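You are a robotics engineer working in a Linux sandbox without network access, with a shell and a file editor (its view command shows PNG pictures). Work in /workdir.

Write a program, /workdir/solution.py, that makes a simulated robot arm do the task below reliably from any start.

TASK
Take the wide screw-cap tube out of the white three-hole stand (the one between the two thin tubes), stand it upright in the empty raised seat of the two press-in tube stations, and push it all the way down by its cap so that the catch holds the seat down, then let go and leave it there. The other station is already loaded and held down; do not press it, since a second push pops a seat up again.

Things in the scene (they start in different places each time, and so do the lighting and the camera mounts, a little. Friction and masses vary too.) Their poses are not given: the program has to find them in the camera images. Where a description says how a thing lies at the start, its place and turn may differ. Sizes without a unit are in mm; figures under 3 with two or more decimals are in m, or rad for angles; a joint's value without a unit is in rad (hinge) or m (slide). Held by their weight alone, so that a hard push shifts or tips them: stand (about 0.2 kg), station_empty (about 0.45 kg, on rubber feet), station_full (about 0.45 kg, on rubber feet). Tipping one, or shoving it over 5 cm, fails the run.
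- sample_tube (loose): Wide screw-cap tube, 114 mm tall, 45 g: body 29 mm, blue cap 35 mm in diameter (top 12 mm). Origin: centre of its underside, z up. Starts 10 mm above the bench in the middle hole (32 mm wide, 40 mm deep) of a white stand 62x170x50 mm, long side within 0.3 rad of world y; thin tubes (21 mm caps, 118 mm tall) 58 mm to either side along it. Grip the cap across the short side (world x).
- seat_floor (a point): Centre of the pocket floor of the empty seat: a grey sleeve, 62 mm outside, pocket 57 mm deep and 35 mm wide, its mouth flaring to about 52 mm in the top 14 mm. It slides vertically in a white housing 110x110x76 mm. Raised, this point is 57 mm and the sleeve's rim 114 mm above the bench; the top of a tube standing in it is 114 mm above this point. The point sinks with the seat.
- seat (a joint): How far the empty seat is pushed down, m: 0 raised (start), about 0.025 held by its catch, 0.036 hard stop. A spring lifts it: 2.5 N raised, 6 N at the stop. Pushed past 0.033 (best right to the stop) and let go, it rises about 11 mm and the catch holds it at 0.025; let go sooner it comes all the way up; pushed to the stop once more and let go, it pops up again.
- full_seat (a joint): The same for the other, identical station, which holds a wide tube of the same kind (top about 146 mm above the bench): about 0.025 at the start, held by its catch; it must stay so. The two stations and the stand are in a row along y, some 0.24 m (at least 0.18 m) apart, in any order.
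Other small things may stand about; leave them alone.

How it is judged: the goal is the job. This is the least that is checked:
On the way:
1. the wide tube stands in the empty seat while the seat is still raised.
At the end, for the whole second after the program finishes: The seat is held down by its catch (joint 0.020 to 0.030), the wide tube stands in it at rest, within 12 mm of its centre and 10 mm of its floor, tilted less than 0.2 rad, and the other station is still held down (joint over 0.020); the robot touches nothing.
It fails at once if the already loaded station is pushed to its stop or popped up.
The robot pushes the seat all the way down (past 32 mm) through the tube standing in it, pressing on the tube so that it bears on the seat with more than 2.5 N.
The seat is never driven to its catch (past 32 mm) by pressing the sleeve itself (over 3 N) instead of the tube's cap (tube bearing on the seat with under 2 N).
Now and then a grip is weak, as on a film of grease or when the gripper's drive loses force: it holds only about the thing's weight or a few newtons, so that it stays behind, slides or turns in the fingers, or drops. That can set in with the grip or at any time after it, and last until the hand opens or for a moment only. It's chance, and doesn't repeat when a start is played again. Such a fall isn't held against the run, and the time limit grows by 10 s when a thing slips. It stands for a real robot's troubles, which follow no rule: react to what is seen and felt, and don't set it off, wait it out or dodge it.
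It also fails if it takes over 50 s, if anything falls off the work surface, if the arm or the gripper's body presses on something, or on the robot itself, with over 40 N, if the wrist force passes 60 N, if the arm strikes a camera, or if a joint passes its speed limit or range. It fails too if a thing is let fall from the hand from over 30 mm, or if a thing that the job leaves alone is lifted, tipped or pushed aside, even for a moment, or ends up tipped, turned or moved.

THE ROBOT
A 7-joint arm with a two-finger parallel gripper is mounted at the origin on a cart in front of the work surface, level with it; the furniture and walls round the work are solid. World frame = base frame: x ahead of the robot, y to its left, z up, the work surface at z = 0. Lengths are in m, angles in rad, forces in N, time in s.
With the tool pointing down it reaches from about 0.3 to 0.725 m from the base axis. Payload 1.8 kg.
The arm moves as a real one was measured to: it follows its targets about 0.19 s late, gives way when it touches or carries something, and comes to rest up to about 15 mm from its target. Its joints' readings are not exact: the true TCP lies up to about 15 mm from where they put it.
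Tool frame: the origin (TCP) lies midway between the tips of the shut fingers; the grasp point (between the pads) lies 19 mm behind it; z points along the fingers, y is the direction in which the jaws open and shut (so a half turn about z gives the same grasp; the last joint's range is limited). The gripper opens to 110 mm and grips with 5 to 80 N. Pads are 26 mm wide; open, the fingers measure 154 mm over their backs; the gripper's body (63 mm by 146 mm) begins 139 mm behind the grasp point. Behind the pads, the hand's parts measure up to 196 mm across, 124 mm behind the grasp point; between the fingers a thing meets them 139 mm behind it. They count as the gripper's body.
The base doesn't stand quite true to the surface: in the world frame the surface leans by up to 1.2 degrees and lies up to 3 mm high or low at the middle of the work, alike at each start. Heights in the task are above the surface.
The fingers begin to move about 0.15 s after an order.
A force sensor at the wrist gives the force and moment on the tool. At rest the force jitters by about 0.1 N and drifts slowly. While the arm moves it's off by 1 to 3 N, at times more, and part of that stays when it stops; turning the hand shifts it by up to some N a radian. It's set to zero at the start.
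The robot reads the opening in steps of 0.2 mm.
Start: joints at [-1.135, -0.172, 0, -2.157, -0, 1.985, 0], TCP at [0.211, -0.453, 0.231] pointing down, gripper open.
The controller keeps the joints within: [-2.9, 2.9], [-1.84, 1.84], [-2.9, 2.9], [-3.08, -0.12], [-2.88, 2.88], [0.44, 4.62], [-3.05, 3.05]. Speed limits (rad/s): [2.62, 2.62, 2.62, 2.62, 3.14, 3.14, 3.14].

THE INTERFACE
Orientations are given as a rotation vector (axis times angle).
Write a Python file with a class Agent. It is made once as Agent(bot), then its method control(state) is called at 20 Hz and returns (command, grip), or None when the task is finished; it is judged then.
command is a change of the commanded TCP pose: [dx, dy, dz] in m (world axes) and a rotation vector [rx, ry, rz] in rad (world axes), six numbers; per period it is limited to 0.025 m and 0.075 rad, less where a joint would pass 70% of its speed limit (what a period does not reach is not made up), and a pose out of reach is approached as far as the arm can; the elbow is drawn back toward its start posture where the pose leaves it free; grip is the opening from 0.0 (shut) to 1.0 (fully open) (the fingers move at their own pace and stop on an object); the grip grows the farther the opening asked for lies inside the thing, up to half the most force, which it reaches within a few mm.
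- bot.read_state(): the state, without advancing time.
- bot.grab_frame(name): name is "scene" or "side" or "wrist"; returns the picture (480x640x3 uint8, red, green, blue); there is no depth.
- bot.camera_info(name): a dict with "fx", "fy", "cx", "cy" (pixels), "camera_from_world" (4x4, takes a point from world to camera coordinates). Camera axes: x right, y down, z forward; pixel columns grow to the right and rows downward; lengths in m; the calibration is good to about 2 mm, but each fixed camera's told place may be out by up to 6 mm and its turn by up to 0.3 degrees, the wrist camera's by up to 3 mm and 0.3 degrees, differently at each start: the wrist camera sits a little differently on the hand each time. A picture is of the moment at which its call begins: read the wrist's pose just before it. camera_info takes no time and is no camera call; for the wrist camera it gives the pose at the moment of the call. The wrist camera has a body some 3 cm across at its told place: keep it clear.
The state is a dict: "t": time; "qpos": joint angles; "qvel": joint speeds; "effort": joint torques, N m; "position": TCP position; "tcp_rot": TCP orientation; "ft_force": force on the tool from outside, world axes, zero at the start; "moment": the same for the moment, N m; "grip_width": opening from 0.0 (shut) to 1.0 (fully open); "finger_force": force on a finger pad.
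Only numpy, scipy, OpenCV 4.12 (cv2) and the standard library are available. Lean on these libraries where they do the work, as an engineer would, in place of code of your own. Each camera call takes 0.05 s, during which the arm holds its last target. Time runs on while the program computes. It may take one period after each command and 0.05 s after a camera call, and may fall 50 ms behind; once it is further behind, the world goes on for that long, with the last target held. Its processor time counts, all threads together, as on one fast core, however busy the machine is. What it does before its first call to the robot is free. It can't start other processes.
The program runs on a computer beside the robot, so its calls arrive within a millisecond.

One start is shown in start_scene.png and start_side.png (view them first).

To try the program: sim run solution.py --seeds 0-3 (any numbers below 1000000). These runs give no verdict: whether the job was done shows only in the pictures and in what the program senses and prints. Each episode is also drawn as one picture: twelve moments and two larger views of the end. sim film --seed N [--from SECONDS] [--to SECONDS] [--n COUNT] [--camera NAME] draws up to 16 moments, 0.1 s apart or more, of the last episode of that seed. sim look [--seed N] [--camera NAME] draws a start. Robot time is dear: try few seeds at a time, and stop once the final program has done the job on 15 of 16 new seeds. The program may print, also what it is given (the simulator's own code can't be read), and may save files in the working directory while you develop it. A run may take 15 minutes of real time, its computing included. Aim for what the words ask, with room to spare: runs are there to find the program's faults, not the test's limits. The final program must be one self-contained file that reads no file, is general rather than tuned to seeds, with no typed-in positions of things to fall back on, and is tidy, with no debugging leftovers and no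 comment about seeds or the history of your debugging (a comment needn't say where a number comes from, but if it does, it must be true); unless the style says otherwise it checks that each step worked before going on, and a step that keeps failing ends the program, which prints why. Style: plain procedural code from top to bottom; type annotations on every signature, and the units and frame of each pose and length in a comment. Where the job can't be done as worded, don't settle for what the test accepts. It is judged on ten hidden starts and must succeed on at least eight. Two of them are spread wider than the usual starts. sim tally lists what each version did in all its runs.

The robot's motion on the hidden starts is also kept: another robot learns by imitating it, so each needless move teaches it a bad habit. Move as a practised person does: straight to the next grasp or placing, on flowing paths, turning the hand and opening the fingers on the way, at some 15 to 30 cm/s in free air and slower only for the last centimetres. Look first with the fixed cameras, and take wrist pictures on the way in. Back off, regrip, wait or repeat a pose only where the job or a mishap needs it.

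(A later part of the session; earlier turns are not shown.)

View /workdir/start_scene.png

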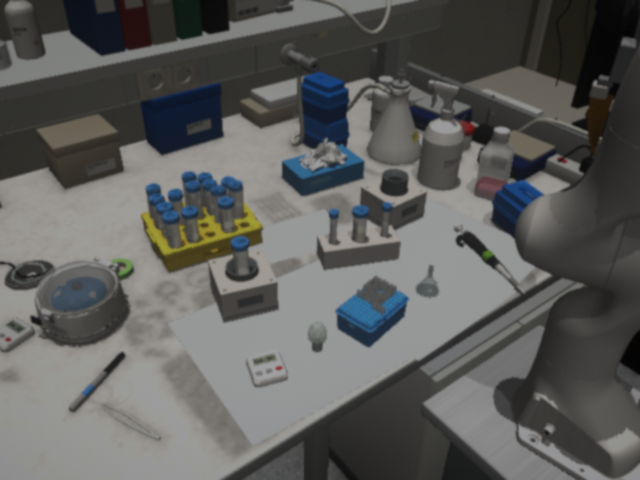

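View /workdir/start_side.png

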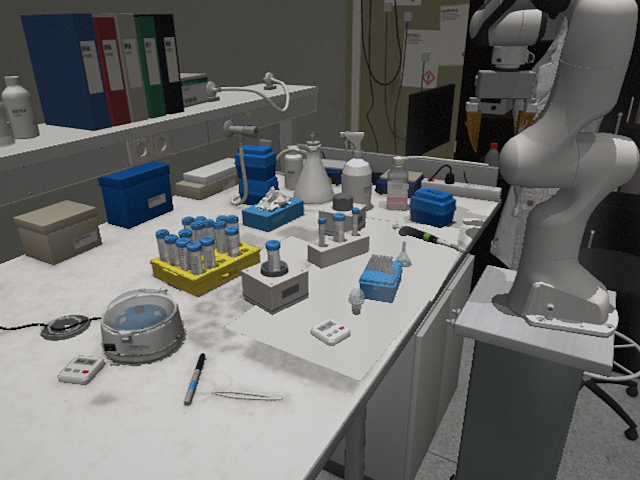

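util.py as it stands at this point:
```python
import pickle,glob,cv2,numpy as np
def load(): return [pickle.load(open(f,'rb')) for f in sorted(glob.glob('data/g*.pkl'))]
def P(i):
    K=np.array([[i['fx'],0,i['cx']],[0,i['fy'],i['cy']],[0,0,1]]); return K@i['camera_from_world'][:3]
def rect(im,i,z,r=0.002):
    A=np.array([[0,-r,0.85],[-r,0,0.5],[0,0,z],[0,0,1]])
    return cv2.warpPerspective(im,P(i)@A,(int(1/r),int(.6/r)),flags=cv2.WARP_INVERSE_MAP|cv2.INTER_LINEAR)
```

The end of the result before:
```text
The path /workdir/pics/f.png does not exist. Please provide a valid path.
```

```bash
cd /workdir; cat > off2.py <<'E'
from util import *
D=load()
ims=[cv2.resize(d['wrist'][240:320,180:470,::-1],None,fx=3,fy=3,interpolation=cv2.INTER_NEAREST) for d in D]
cv2.imwrite('pics/f.png',np.vstack([np.hstack(ims[i*2:i*2+2]) for i in range(8)]))
for d in D: print(d['wrist'][285,214],d['wrist'][285,432],d['wrist'][275,320],d['wrist'][250,240])
E
python3 off2.py
```

View /workdir/pics/f.png

```text
[75 53 13] [75 53 13] [57 61 63] [207 208 209]
[72 49 14] [77 57 33] [66 66 67] [223 215 205]
[83 57 16] [83 57 18] [61 62 64] [236 234 233]
[64 50 34] [61 44 25] [58 58 62] [206 210 221]
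[58 40  9] [83 57 14] [48 50 51] [228 227 227]
[58 39  9] [62 42 12] [51 49 52] [227 232 241]
[53 36  5] [54 37  8] [45 46 49] [190 191 197]
[57 38  9] [57 39  8] [43 44 47] [216 215 222]
[68 45 11] [66 42 11] [55 52 52] [226 230 242]
[73 50  8] [73 49  7] [61 62 62] [209 201 192]
[75 63 55] [64 49 33] [61 60 63] [204 206 215]
[71 49 15] [133  91  23] [54 56 59] [235 230 231]
[65 45 13] [71 50 13] [57 57 62] [228 229 235]
[87 66 42] [85 63 31] [68 71 73] [227 226 227]
[71 54 34] [70 53 33] [63 64 64] [202 195 193]
[67 55 45] [62 45 27] [55 58 60] [194 196 206]
```

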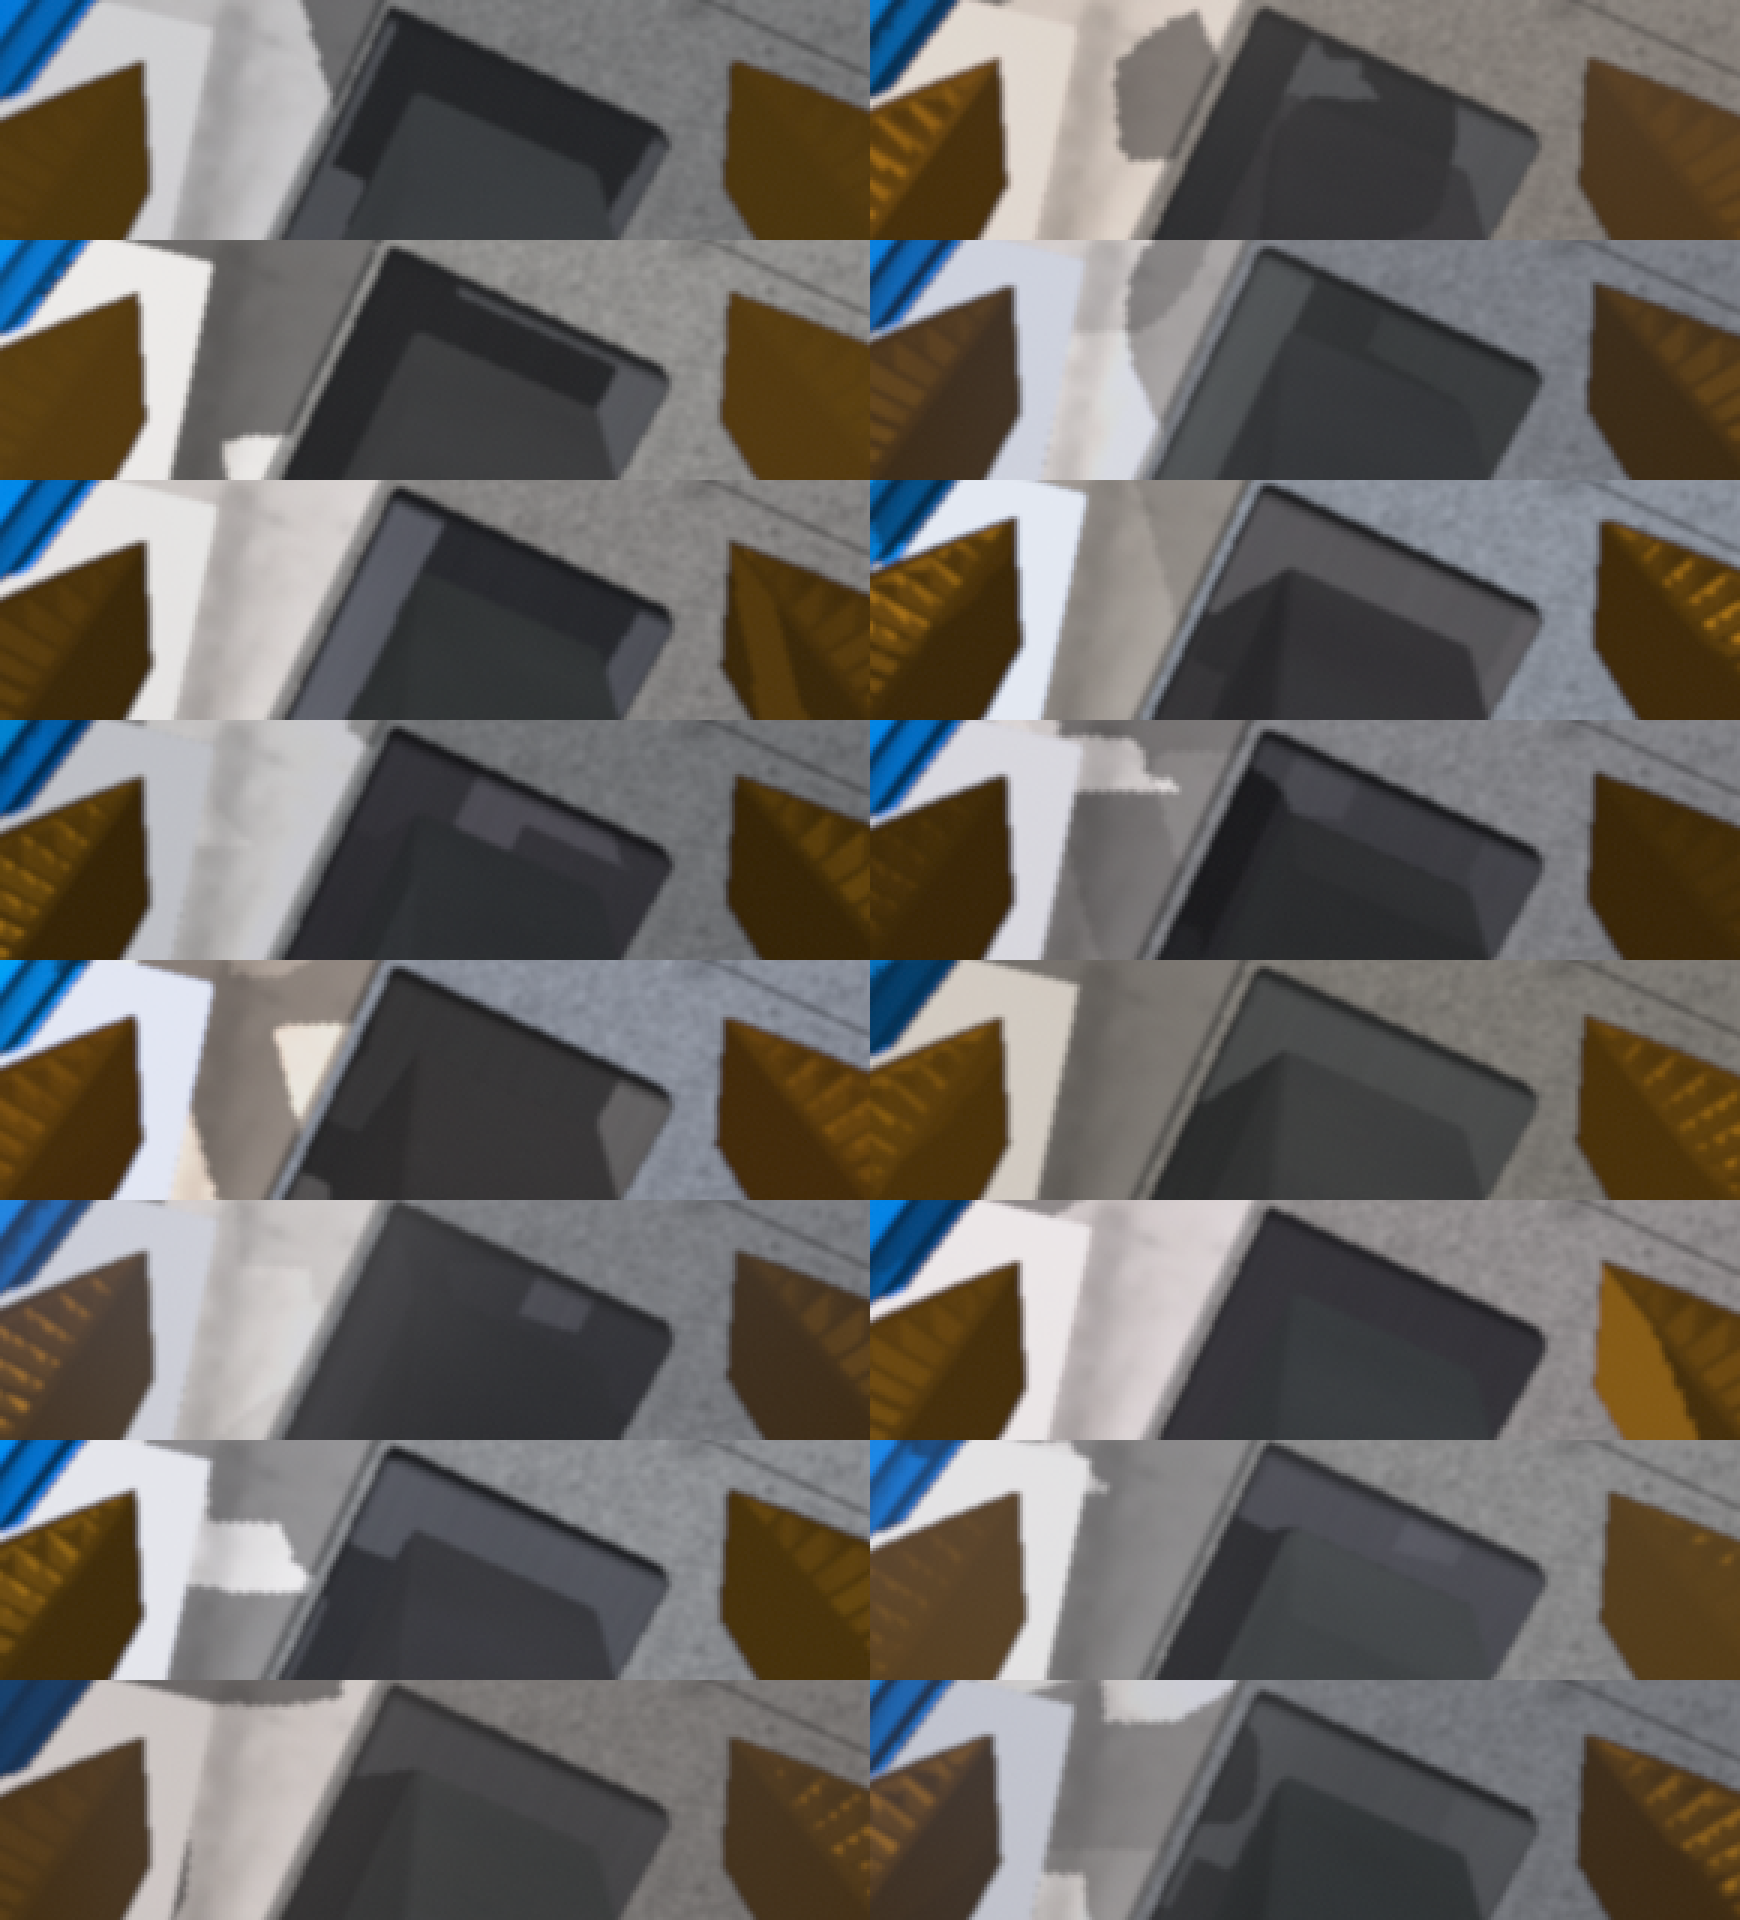

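```bash
cd /workdir; cat > off3.py <<'E'
from util import *
from scipy.spatial.transform import Rotation as R
from scipy.optimize import least_squares
import time
np.set_printoptions(suppress=True,linewidth=200,precision=1)
def proj(Pm,p):
    h=np.atleast_2d(p)@Pm[:,:3].T+Pm[:,3]; return h[:,:2]/h[:,2:]
def rays(Pm,uv): return np.c_[uv,np.ones(len(uv))]@np.linalg.inv(Pm[:,:3]).T
def eye(Pm): return -np.linalg.solve(Pm[:,:3],Pm[:,3])
def tips(im,st,info):
    Pm=P(info);r=R.from_rotvec(st['tcp_rot']);out=[]
    for s in (-1,1):
        u,v=np.round(proj(Pm,st['position']+r.apply([.0125,s*st['grip_width']*.055,0]))[0]).astype(int)
        p=cv2.resize(im[v-14:v+26,u-16:u+16,2],None,fx=4,fy=4,interpolation=cv2.INTER_CUBIC)
        _,m=cv2.threshold(p,0,1,cv2.THRESH_BINARY_INV+cv2.THRESH_OTSU)
        n,lab,stt,_=cv2.connectedComponentsWithStats(m);y,x=np.nonzero(lab==1+stt[1:,4].argmax())
        k=np.argsort(y+s*x)[:12]
        out.append([u-16+(x[k].mean()+.5)/4-.5,v-14+(y[k].mean()+.5)/4-.5])
    return np.array(out)
if __name__=='__main__':
  A=[]
  for d in load():
    st=d['st'];t=tips(d['wrist'],st,d['wrist_i']);Pm=P(d['wrist_i']);r=R.from_rotvec(st['tcp_rot'])
    ry=r.inv().apply(rays(Pm,t));e=r.inv().apply(eye(Pm)-st['position'])
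    q=e+ry*(-e[2]/ry[:,2:]);A.append(q*1e3);print(t.ravel(),q.ravel()*1e3)
  print(np.mean(A,0),np.std(A,0))
E
python3 off3.py
```

```text
[226.9 260.9 423.9 260.9] [ 10.1 -54.9   0.   10.1  57.    0. ]
[221.9 259.8 419.3 259.6] [ 10.7 -57.7   0.   10.9  54.4   0. ]
[225.  258.  423.5 257.6] [ 11.8 -55.9   0.   12.1  56.7   0. ]
[226.9 255.7 421.3 254.5] [ 13.1 -54.7   0.   13.9  55.3   0. ]
[227.6 260.9 423.3 260.6] [ 10.  -54.4   0.   10.3  56.7   0. ]
[227.8 253.  423.6 253.9] [ 14.8 -54.1   0.   14.3  56.6   0. ]
[226.6 259.3 425.4 258.7] [ 11.  -55.    0.   11.4  57.7   0. ]
[224.3 258.9 421.7 257.9] [ 11.3 -56.3   0.   11.9  55.6   0. ]
[224.1 259.  421.5 259.7] [ 11.1 -56.4   0.   10.9  55.6   0. ]
[223.  259.8 418.4 258.8] [ 10.7 -57.1   0.   11.4  53.8   0. ]
[228.1 257.4 425.3 257.3] [ 12.1 -54.1   0.   12.3  57.7   0. ]
[228.9 260.9 424.3 260.5] [ 10.  -53.7   0.   10.4  57.2   0. ]
[224.  257.  423.  256.9] [ 12.3 -56.4   0.   12.5  56.4   0. ]
[228.9 257.8 426.2 257.5] [ 11.9 -53.6   0.   12.1  58.2   0. ]
[227.1 259.7 423.2 259.6] [ 10.8 -54.8   0.   10.9  56.5   0. ]
[220.  258.6 418.4 258.6] [ 11.4 -58.7   0.   11.5  53.8   0. ]
[[ 11.4 -55.5   0. ]
 [ 11.7  56.2   0. ]] [[1.2 1.4 0. ]
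 [1.2 1.3 0. ]]
```

```bash
cd /workdir; cat > off4.py <<'E'
from off3 import *
from scipy.ndimage import map_coordinates
def outline(Pm,top,r,h,n=48):
    a=np.arange(n)*2*np.pi/n; N=np.c_[np.cos(a),np.sin(a),np.zeros(n)]
    far=N@(top-eye(Pm))>0
    pts=top+r*N-np.outer(~far,[0,0,h])
    uv=proj(Pm,pts); d=proj(Pm,pts+.001*N)-uv
    return uv,d/np.linalg.norm(d,axis=1,keepdims=True)
def fit(Pm,coarse,fine,hidden,top,r,h,reach,dbg=None):
    uv,n=outline(Pm,top,r,h)
    g=np.arange(-reach,reach+1,1.5); sh=np.stack(np.meshgrid(g,g),-1).reshape(-1,1,2)
    def at(m,p): p=p.astype(np.float32); return cv2.remap(m,p[...,0],p[...,1],cv2.INTER_LINEAR,borderMode=cv2.BORDER_REPLICATE)
    vis=1-at(hidden,uv+sh)
    sc=(np.clip(at(coarse,uv+sh-3*n)-at(coarse,uv+sh+3*n),-.5,.5)*vis).mean(1)
    s=sh[sc.argmax(),0]; e=eye(Pm); d=rays(Pm,proj(Pm,top)+s)[0]; p=e+d*(top[2]-e[2])/d[2]
    for w in (5,2.5):
        uv,n=outline(Pm,p,r,h); o=np.arange(-w-1,w+1.01,.25)
        pp=uv[:,None]+o[None,:,None]*n[:,None]
        pr=at(coarse if w>3 else fine,pp); G=pr[:,:-8]-pr[:,8:]; k=G.argmax(1)
        c=at(coarse,pp)
        ok=(at(hidden,pp).max(1)<.5)&(k>0)&(k<G.shape[1]-1)&(c[:,0]-c[:,-1]>.12)
        if ok.sum()<12: return None
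        E=(uv+o[4:-4][k,None]*n)[ok]; D=rays(Pm,E); D=D[:,:2]/D[:,2:]
        def res(q):
            a=e[:2]+D*(q[2]-e[2])-q[:2]; b=-D*h
            t=np.clip(-(a*b).sum(1)/(b*b).sum(1),0,1)
            return np.r_[(np.linalg.norm(a+t[:,None]*b,axis=1)-r)/.0004,(q[2]-top[2])/.02]
        R_=least_squares(res,p,loss='cauchy',x_scale=.001,max_nfev=12); p=R_.x
    if dbg is not None:
        for q in E: cv2.circle(dbg,tuple(np.round(q*16).astype(int)),8,(0,0,255),-1,shift=4)
    return p,(abs(R_.fun[:-1])<2).sum(),sc.max()
def feat(im):
    r,g,b=cv2.split(im.astype(np.float32))
    ch=(b-r)/(b+r+10)
    return ch,b-r,-np.log(g+10),-g,cv2.dilate(((ch<-.22)).astype(np.float32),np.ones((3,3)))
if __name__=='__main__':
  tiles=[]
  for f,cap,seat in zip(sorted(glob.glob('data/p*.pkl')),[(.624,.056),(.612,.316),(.604,-.132)],[(.564,-.264),(.488,.048),(.48,.004)]):
    log,pics=pickle.load(open(f,'rb'));print()
    for n,st,i,im in pics:
        if n!='wrist':continue
        Pm=P(i);ch,br,lg,g,hid=feat(im);dbg=im[...,::-1].copy()
        for name,top,a in (('cap',np.r_[cap,.124],(ch,br,hid)),('seat',np.r_[seat,.114],(lg,g,np.maximum(hid,ch>.25)))):
            u,v=proj(Pm,top)[0]
            if not(60<u<580 and 60<v<400):continue
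            t=time.time();o=fit(Pm,*a,top,*((.0175,.012) if name=='cap' else (.031,.038)),30,dbg)
            print('%.2f'%st['t'],name,st['position']*1e3,'%.2f'%np.abs(st['qvel']).max(),None if o is None else (o[0]*1e3,int(o[1]),round(float(o[2]),2)),'%.3f'%(time.time()-t))
            tiles.append(cv2.resize(dbg[int(v)-60:int(v)+60,int(u)-60:int(u)+60],None,fx=1.5,fy=1.5))
  tiles+=[tiles[0]*0]*10
  cv2.imwrite('pics/t.png',np.vstack([np.hstack(tiles[i*10:i*10+10]) for i in range(len(tiles)//10)]))
E
python3 off4.py
```

View /workdir/pics/t.png

```text

1.40 seat [ 393.8 -230.3  227.2] 0.65 (array([ 540.9, -262.5,  117.1]), 39, 0.43) 0.015
2.10 cap [540.  -31.8 230.2] 0.63 (array([611.2,  71.6,  81.7]), 40, 0.32) 0.014
2.45 cap [597.3  33.7 227.5] 0.52 (array([608.3,  60. ,  94.5]), 35, 0.45) 0.012
2.80 cap [620.5  59.3 225.4] 0.18 (array([607.6,  55.4, 101.8]), 48, 0.49) 0.010
3.15 cap [623.3  55.  225.9] 0.15 (array([607.3,  55.5, 102.6]), 45, 0.5) 0.011
3.50 cap [624.3  53.3 225.1] 0.14 (array([607.3,  55.4, 102.8]), 42, 0.5) 0.011
3.90 cap [624.7  51.2 223.4] 0.13 (array([607.3,  55.4, 103.6]), 47, 0.5) 0.010
4.25 cap [620.3  51.5 183.8] 0.39 (array([607.8,  56.8, 106. ]), 48, 0.49) 0.010
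4.60 cap [618.7  51.7 145.3] 0.09 (array([608.3,  58.3, 109.7]), 48, 0.46) 0.010
4.95 cap [619.8  51.7 144.6] 0.08 (array([608.2,  58.3, 109.8]), 47, 0.46) 0.010
5.30 cap [620.   51.7 143.9] 0.07 (array([608.4,  58.3, 110.4]), 48, 0.47) 0.010
7.75 cap [626.8  56.4 153.2] 0.09 (array([608.3,  58. , 110.1]), 48, 0.49) 0.010
8.10 cap [630.4  53.4 208.5] 0.53 (array([606.9,  56.1, 106.3]), 41, 0.49) 0.011
8.45 cap [626.9  49.2 259.7] 0.08 (array([605. ,  55.6,  93.3]), 47, 0.5) 0.011
8.80 cap [623.1   1.1 254.8] 0.41 (array([603.8,  59.6,  92.3]), 26, 0.27) 0.010
9.15 cap [603.3 -99.9 255.7] 0.56 None 0.005
9.15 seat [603.3 -99.9 255.7] 0.56 (array([ 545.3, -271.5,  118. ]), 28, 0.5) 0.011
9.50 cap [ 576.4 -199.6  256.8] 0.47 None 0.005
9.50 seat [ 576.4 -199.6  256.8] 0.47 (array([ 543.9, -269.3,  120.2]), 42, 0.49) 0.010
9.85 seat [ 557.1 -259.9  258.1] 0.16 (array([ 542.9, -268.6,  120.1]), 37, 0.5) 0.012
10.20 seat [ 558.4 -266.6  256.7] 0.02 (array([ 542.8, -268.9,  121.8]), 35, 0.47) 0.012
10.55 seat [ 559.7 -264.9  257.1] 0.04 (array([ 543.1, -269.2,  122.9]), 36, 0.47) 0.011
11.05 seat [ 559.7 -264.5  255.5] 0.04 (array([ 542.5, -268.3,  119. ]), 31, 0.44) 0.011
11.40 seat [ 560.2 -265.1  213.2] 0.40 (array([ 543.7, -267.7,  117.5]), 27, 0.38) 0.011
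11.75 seat [ 558.7 -264.5  175.6] 0.03 (array([ 544.7, -266.5,  117.2]), 26, 0.34) 0.011
12.10 seat [ 559.8 -264.6  175.7] 0.02 (array([ 544.7, -266.5,  117.1]), 25, 0.33) 0.012
12.45 seat [ 560.  -264.3  175.6] 0.02 (array([ 544.4, -266.4,  115.6]), 26, 0.34) 0.012

1.40 seat [ 381.9 -140.2  228.6] 1.11 None 0.005
1.75 seat [432.  -15.2 228.6] 1.21 (array([485.1,  37.3, 135. ]), 23, 0.34) 0.012
2.10 seat [490.1 109.3 230.7] 1.47 (array([488.6,  38.6,  95. ]), 19, 0.41) 0.012
2.45 cap [561.2 238.  238.9] 1.40 None 0.005
2.80 cap [602.7 315.5 223.5] 0.32 (array([622.2, 310.8,  99.9]), 33, 0.5) 0.013
3.15 cap [613.5 310.6 221.6] 0.23 (array([621. , 311.7,  98.3]), 48, 0.49) 0.010
3.50 cap [613.1 312.5 220.5] 0.23 (array([620.6, 310.9, 100.6]), 33, 0.49) 0.011
3.90 cap [612.1 310.9 219.7] 0.21 (array([620.3, 311.3,  99. ]), 48, 0.49) 0.011
4.25 cap [609.3 308.2 181.5] 0.39 (array([619.9, 312.5, 100.4]), 48, 0.49) 0.010
4.60 cap [606.5 306.2 145.4] 0.14 (array([619.8, 312.7, 109.2]), 30, 0.48) 0.010
4.95 cap [607.2 307.7 143. ] 0.13 (array([619.4, 313.1, 108. ]), 48, 0.48) 0.010
5.30 cap [607.3 307.6 143.1] 0.11 (array([619.3, 313. , 108.5]), 48, 0.49) 0.010
7.75 cap [613.2 311.9 153.8] 0.10 (array([619.2, 312.8, 108.5]), 37, 0.47) 0.011
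8.10 cap [616.4 311.7 208.6] 0.53 (array([619. , 311.8, 103.1]), 48, 0.5) 0.010
8.45 cap [613.1 308.1 259.6] 0.05 (array([619.7, 310.1,  95.9]), 34, 0.5) 0.010
8.80 cap [599.6 270.8 253.2] 0.66 (array([619.1, 312.2,  93.6]), 34, 0.36) 0.011
9.15 cap [566.1 186.6 260. ] 0.84 None 0.005
9.15 seat [566.1 186.6 260. ] 0.84 (array([487.3,  28.6,  99.7]), 25, 0.43) 0.012
9.50 seat [521.2  99.9 260.8] 0.58 (array([490.1,  30.9, 120.6]), 30, 0.42) 0.011
9.85 seat [489.3  49.3 259.8] 0.22 (array([488.6,  32.1, 120.7]), 44, 0.49) 0.011
10.20 seat [483.2  43.9 258.4] 0.02 (array([488.7,  32.6, 121.3]), 45, 0.5) 0.011
10.55 seat [483.2  44.2 257.9] 0.02 (array([488.7,  32.6, 121.7]), 42, 0.5) 0.011
11.05 seat [483.8  43.9 255.7] 0.15 (array([488.8,  32.8, 120.2]), 45, 0.49) 0.011
11.40 seat [482.4  43.6 213.3] 0.44 (array([489. ,  34.6, 117.6]), 42, 0.47) 0.011
11.75 seat [479.9  42.7 176.7] 0.02 (array([489.4,  36.1, 118.7]), 35, 0.4) 0.011
12.10 seat [480.8  42.5 176.9] 0.02 (array([489.4,  36.1, 118.8]), 34, 0.39) 0.012
12.45 seat [480.9  42.3 177. ] 0.02 (array([489.4,  36.1, 118.9]), 33, 0.39) 0.012

1.75 cap [ 456.4 -241.3  229.8] 0.82 (array([ 614.5, -141.6,  104.8]), 22, 0.41) 0.011
2.10 cap [ 529.7 -183.5  228.2] 0.68 (array([ 616.2, -142.5,   94.5]), 32, 0.39) 0.011
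2.45 cap [ 580.5 -143.2  226.8] 0.38 (array([ 613.3, -146.6,   95.6]), 45, 0.5) 0.011
2.45 seat [ 580.5 -143.2  226.8] 0.38 (array([482.3, -13.7, 104.6]), 12, 0.17) 0.012
2.80 cap [ 601.9 -127.4  225.7] 0.13 (array([ 611.9, -149.4,   99.8]), 47, 0.5) 0.011
2.80 seat [ 601.9 -127.4  225.7] 0.13 None 0.006
3.15 cap [ 602.5 -131.6  226.2] 0.11 (array([ 611.7, -149.1,   99.2]), 44, 0.5) 0.011
3.15 seat [ 602.5 -131.6  226.2] 0.11 None 0.005
3.50 cap [ 602.7 -132.6  225.8] 0.10 (array([ 611.7, -149.1,   99.9]), 48, 0.5) 0.010
3.50 seat [ 602.7 -132.6  225.8] 0.10 None 0.005
3.90 cap [ 602.4 -134.2  224.3] 0.10 (array([ 611.6, -149. ,   99.7]), 48, 0.5) 0.010
3.90 seat [ 602.4 -134.2  224.3] 0.10 None 0.005
4.25 cap [ 599.1 -132.8  183.5] 0.38 (array([ 612.3, -148. ,  103.8]), 35, 0.5) 0.011
4.60 cap [ 597.8 -131.9  145.4] 0.07 (array([ 612.8, -147.5,  109.6]), 39, 0.5) 0.012
4.95 cap [ 598.7 -132.8  145.1] 0.06 (array([ 612.7, -147.4,  109.5]), 41, 0.5) 0.012
5.30 cap [ 598.6 -133.9  144.7] 0.05 (array([ 612.7, -147.6,  110.5]), 37, 0.49) 0.012
7.75 cap [ 605.5 -130.6  152.4] 0.09 (array([ 613. , -147.1,  106.9]), 40, 0.5) 0.012
8.10 cap [ 608.6 -135.4  208.6] 0.53 (array([ 611.4, -148.4,  102.2]), 48, 0.5) 0.010
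8.10 seat [ 608.6 -135.4  208.6] 0.53 None 0.005
8.45 cap [ 604.9 -136.1  259.3] 0.04 (array([ 610.7, -150. ,   95.9]), 46, 0.5) 0.010
8.45 seat [ 604.9 -136.1  259.3] 0.04 None 0.005
8.80 cap [ 592.5 -116.6  253.3] 0.33 (array([ 611.2, -151.3,   99.2]), 48, 0.5) 0.010
8.80 seat [ 592.5 -116.6  253.3] 0.33 (array([477.7, -15.4,  99.6]), 13, 0.18) 0.011
9.15 cap [552.5 -74.9 257.7] 0.49 (array([ 614.1, -154.2,  102.4]), 48, 0.5) 0.011
9.15 seat [552.5 -74.9 257.7] 0.49 (array([482.4, -19.4, 109.5]), 19, 0.31) 0.011
9.50 cap [510.2 -31.  259.3] 0.39 (array([ 620.1, -157.8,   96.6]), 48, 0.5) 0.011
9.50 seat [510.2 -31.  259.3] 0.39 (array([485.4, -21.5, 120.8]), 40, 0.48) 0.012
9.85 cap [482.   -4.7 259. ] 0.17 (array([ 621.8, -159.2,  101.3]), 46, 0.5) 0.011
9.85 seat [482.   -4.7 259. ] 0.17 (array([485.8, -21.1, 121.4]), 42, 0.5) 0.011
10.20 cap [476.8  -1.7 258.1] 0.01 (array([ 622.3, -159.4,  101.9]), 45, 0.5) 0.010
10.20 seat [476.8  -1.7 258.1] 0.01 (array([486.1, -21.2, 121.4]), 42, 0.49) 0.011
10.55 cap [476.9  -1.1 257.8] 0.03 (array([ 622.4, -159.3,  102. ]), 46, 0.5) 0.011
10.55 seat [476.9  -1.1 257.8] 0.03 (array([486. , -21.1, 122.1]), 38, 0.49) 0.011
11.05 cap [477.4  -0.3 255.5] 0.15 (array([ 622.4, -159.1,  102. ]), 45, 0.5) 0.011
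11.05 seat [477.4  -0.3 255.5] 0.15 (array([486. , -20.8, 120.5]), 44, 0.49) 0.011
11.40 seat [475.9   0.4 213. ] 0.45 (array([486.5, -19.2, 120.5]), 40, 0.5) 0.010
11.75 seat [473.3   1.2 176.6] 0.02 (array([487.1, -17.6, 120. ]), 37, 0.49) 0.010
12.10 seat [474.2   1.6 176.8] 0.02 (array([487. , -17.7, 120.5]), 38, 0.49) 0.011
12.45 seat [474.2   1.9 176.8] 0.02 (array([487. , -17.7, 120.3]), 37, 0.49) 0.011
```

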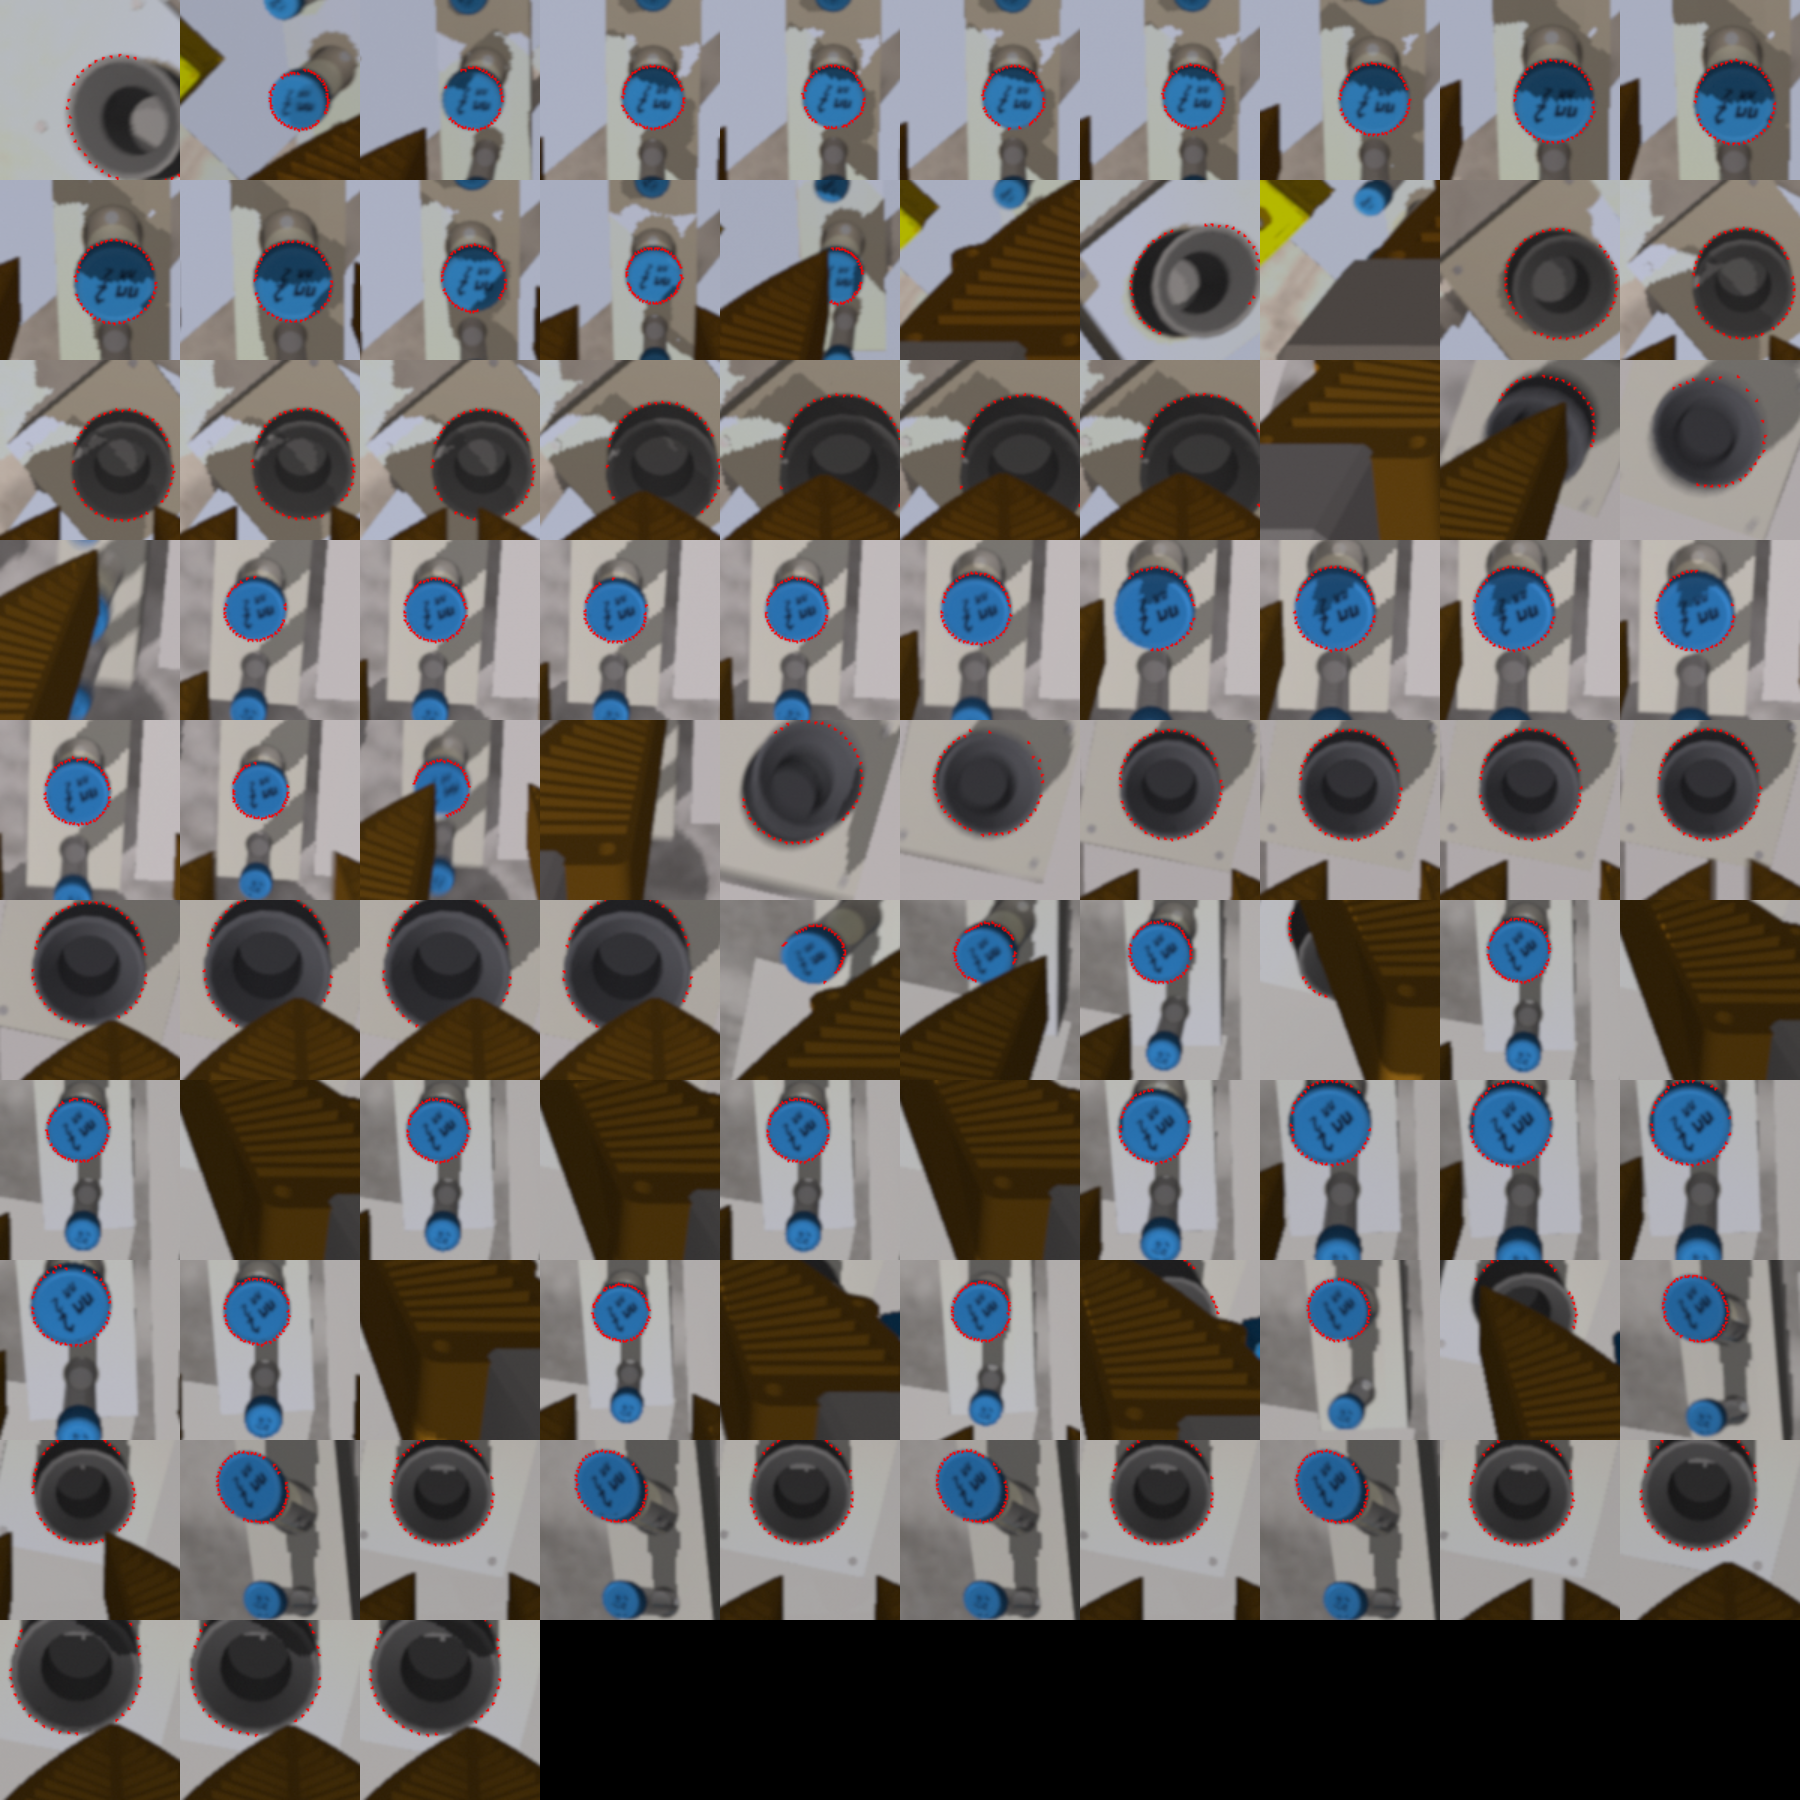

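```bash
cd /workdir; sed -i 's/return ch,b-r,/return ch,-r,/' off4.py; python3 off4.py | grep cap | grep -v None | cut -c1-100
```

```text
2.10 cap [540.  -31.8 230.2] 0.63 (array([610.6,  66.5,  91.9]), 43, 0.32) 0.012
2.45 cap [597.3  33.7 227.5] 0.52 (array([609.6,  56.7, 105.4]), 42, 0.45) 0.016
2.80 cap [620.5  59.3 225.4] 0.18 (array([609.1,  54.1, 108.5]), 48, 0.49) 0.013
3.15 cap [623.3  55.  225.9] 0.15 (array([608.8,  54.2, 108.7]), 46, 0.5) 0.012
3.50 cap [624.3  53.3 225.1] 0.14 (array([609. ,  54. , 109.5]), 43, 0.5) 0.012
3.90 cap [624.7  51.2 223.4] 0.13 (array([608.8,  54. , 109.8]), 47, 0.5) 0.011
4.25 cap [620.3  51.5 183.8] 0.39 (array([609.1,  55.7, 110.6]), 48, 0.49) 0.011
4.60 cap [618.7  51.7 145.3] 0.09 (array([609.5,  57.2, 113.6]), 47, 0.46) 0.010
4.95 cap [619.8  51.7 144.6] 0.08 (array([609.4,  57.3, 113.4]), 48, 0.46) 0.012
5.30 cap [620.   51.7 143.9] 0.07 (array([609.4,  57.4, 113.5]), 48, 0.47) 0.012
7.75 cap [626.8  56.4 153.2] 0.09 (array([609.3,  57.1, 113.1]), 47, 0.49) 0.011
8.10 cap [630.4  53.4 208.5] 0.53 (array([608.3,  55. , 111.1]), 43, 0.49) 0.012
8.45 cap [626.9  49.2 259.7] 0.08 (array([608. ,  52.8, 107.6]), 47, 0.5) 0.011
8.80 cap [623.1   1.1 254.8] 0.41 (array([606.3,  55.6, 103.8]), 28, 0.27) 0.012
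2.80 cap [602.7 315.5 223.5] 0.32 (array([621.8, 309.5, 104. ]), 45, 0.5) 0.010
3.15 cap [613.5 310.6 221.6] 0.23 (array([620.7, 309.3, 106. ]), 48, 0.49) 0.010
3.50 cap [613.1 312.5 220.5] 0.23 (array([620.4, 309.3, 105.4]), 47, 0.49) 0.011
3.90 cap [612.1 310.9 219.7] 0.21 (array([620. , 308.9, 106.6]), 48, 0.49) 0.011
4.25 cap [609.3 308.2 181.5] 0.39 (array([619.7, 310.6, 105.5]), 48, 0.49) 0.011
4.60 cap [606.5 306.2 145.4] 0.14 (array([619.6, 311.6, 111.7]), 34, 0.48) 0.011
4.95 cap [607.2 307.7 143. ] 0.13 (array([619.2, 311.9, 110.7]), 48, 0.48) 0.010
5.30 cap [607.3 307.6 143.1] 0.11 (array([619.1, 311.8, 111.2]), 48, 0.49) 0.011
7.75 cap [613.2 311.9 153.8] 0.10 (array([619.1, 311.9, 110.6]), 46, 0.47) 0.010
8.10 cap [616.4 311.7 208.6] 0.53 (array([618.8, 309.7, 109.4]), 48, 0.5) 0.011
8.45 cap [613.1 308.1 259.6] 0.05 (array([619.3, 307.8, 104.1]), 46, 0.5) 0.011
8.80 cap [599.6 270.8 253.2] 0.66 (array([618.5, 308.3, 104.8]), 27, 0.36) 0.011
1.75 cap [ 456.4 -241.3  229.8] 0.82 (array([ 613.3, -143.3,  107.6]), 26, 0.41) 0.011
2.10 cap [ 529.7 -183.5  228.2] 0.68 (array([ 614.6, -145.1,  100.6]), 37, 0.39) 0.011
2.45 cap [ 580.5 -143.2  226.8] 0.38 (array([ 612.3, -149.9,  107.2]), 41, 0.5) 0.010
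2.80 cap [ 601.9 -127.4  225.7] 0.13 (array([ 611.6, -151.8,  109.8]), 43, 0.5) 0.011
3.15 cap [ 602.5 -131.6  226.2] 0.11 (array([ 611.4, -151.6,  109.7]), 45, 0.5) 0.010
3.50 cap [ 602.7 -132.6  225.8] 0.10 (array([ 611.3, -151.8,  110.6]), 45, 0.5) 0.011
3.90 cap [ 602.4 -134.2  224.3] 0.10 (array([ 611.3, -151.5,  109.7]), 44, 0.5) 0.011
4.25 cap [ 599.1 -132.8  183.5] 0.38 (array([ 612.1, -150.1,  110.7]), 46, 0.5) 0.011
4.60 cap [ 597.8 -131.9  145.4] 0.07 (array([ 612.9, -148.7,  113.2]), 46, 0.5) 0.011
4.95 cap [ 598.7 -132.8  145.1] 0.06 (array([ 612.8, -148.8,  113.9]), 48, 0.5) 0.011
5.30 cap [ 598.6 -133.9  144.7] 0.05 (array([ 612.8, -148.8,  113.8]), 46, 0.49) 0.011
7.75 cap [ 605.5 -130.6  152.4] 0.09 (array([ 612.9, -149.1,  113.3]), 48, 0.5) 0.011
8.10 cap [ 608.6 -135.4  208.6] 0.53 (array([ 611.4, -151. ,  111.9]), 46, 0.5) 0.011
8.45 cap [ 604.9 -136.1  259.3] 0.04 (array([ 610.4, -152.6,  108.7]), 44, 0.5) 0.011
8.80 cap [ 592.5 -116.6  253.3] 0.33 (array([ 610.7, -153.3,  111.3]), 43, 0.5) 0.010
9.15 cap [552.5 -74.9 257.7] 0.49 (array([ 612.7, -154.4,  110.3]), 45, 0.5) 0.011
9.50 cap [510.2 -31.  259.3] 0.39 (array([ 617.1, -156.6,  106.6]), 48, 0.5) 0.010
9.85 cap [482.   -4.7 259. ] 0.17 (array([ 619.5, -158.1,  107.4]), 48, 0.5) 0.010
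10.20 cap [476.8  -1.7 258.1] 0.01 (array([ 620.2, -158.3,  107.3]), 48, 0.5) 0.010
10.55 cap [476.9  -1.1 257.8] 0.03 (array([ 620.5, -158.4,  106.8]), 48, 0.5) 0.009
11.05 cap [477.4  -0.3 255.5] 0.15 (array([ 620.2, -158. ,  107.7]), 48, 0.5) 0.010
```

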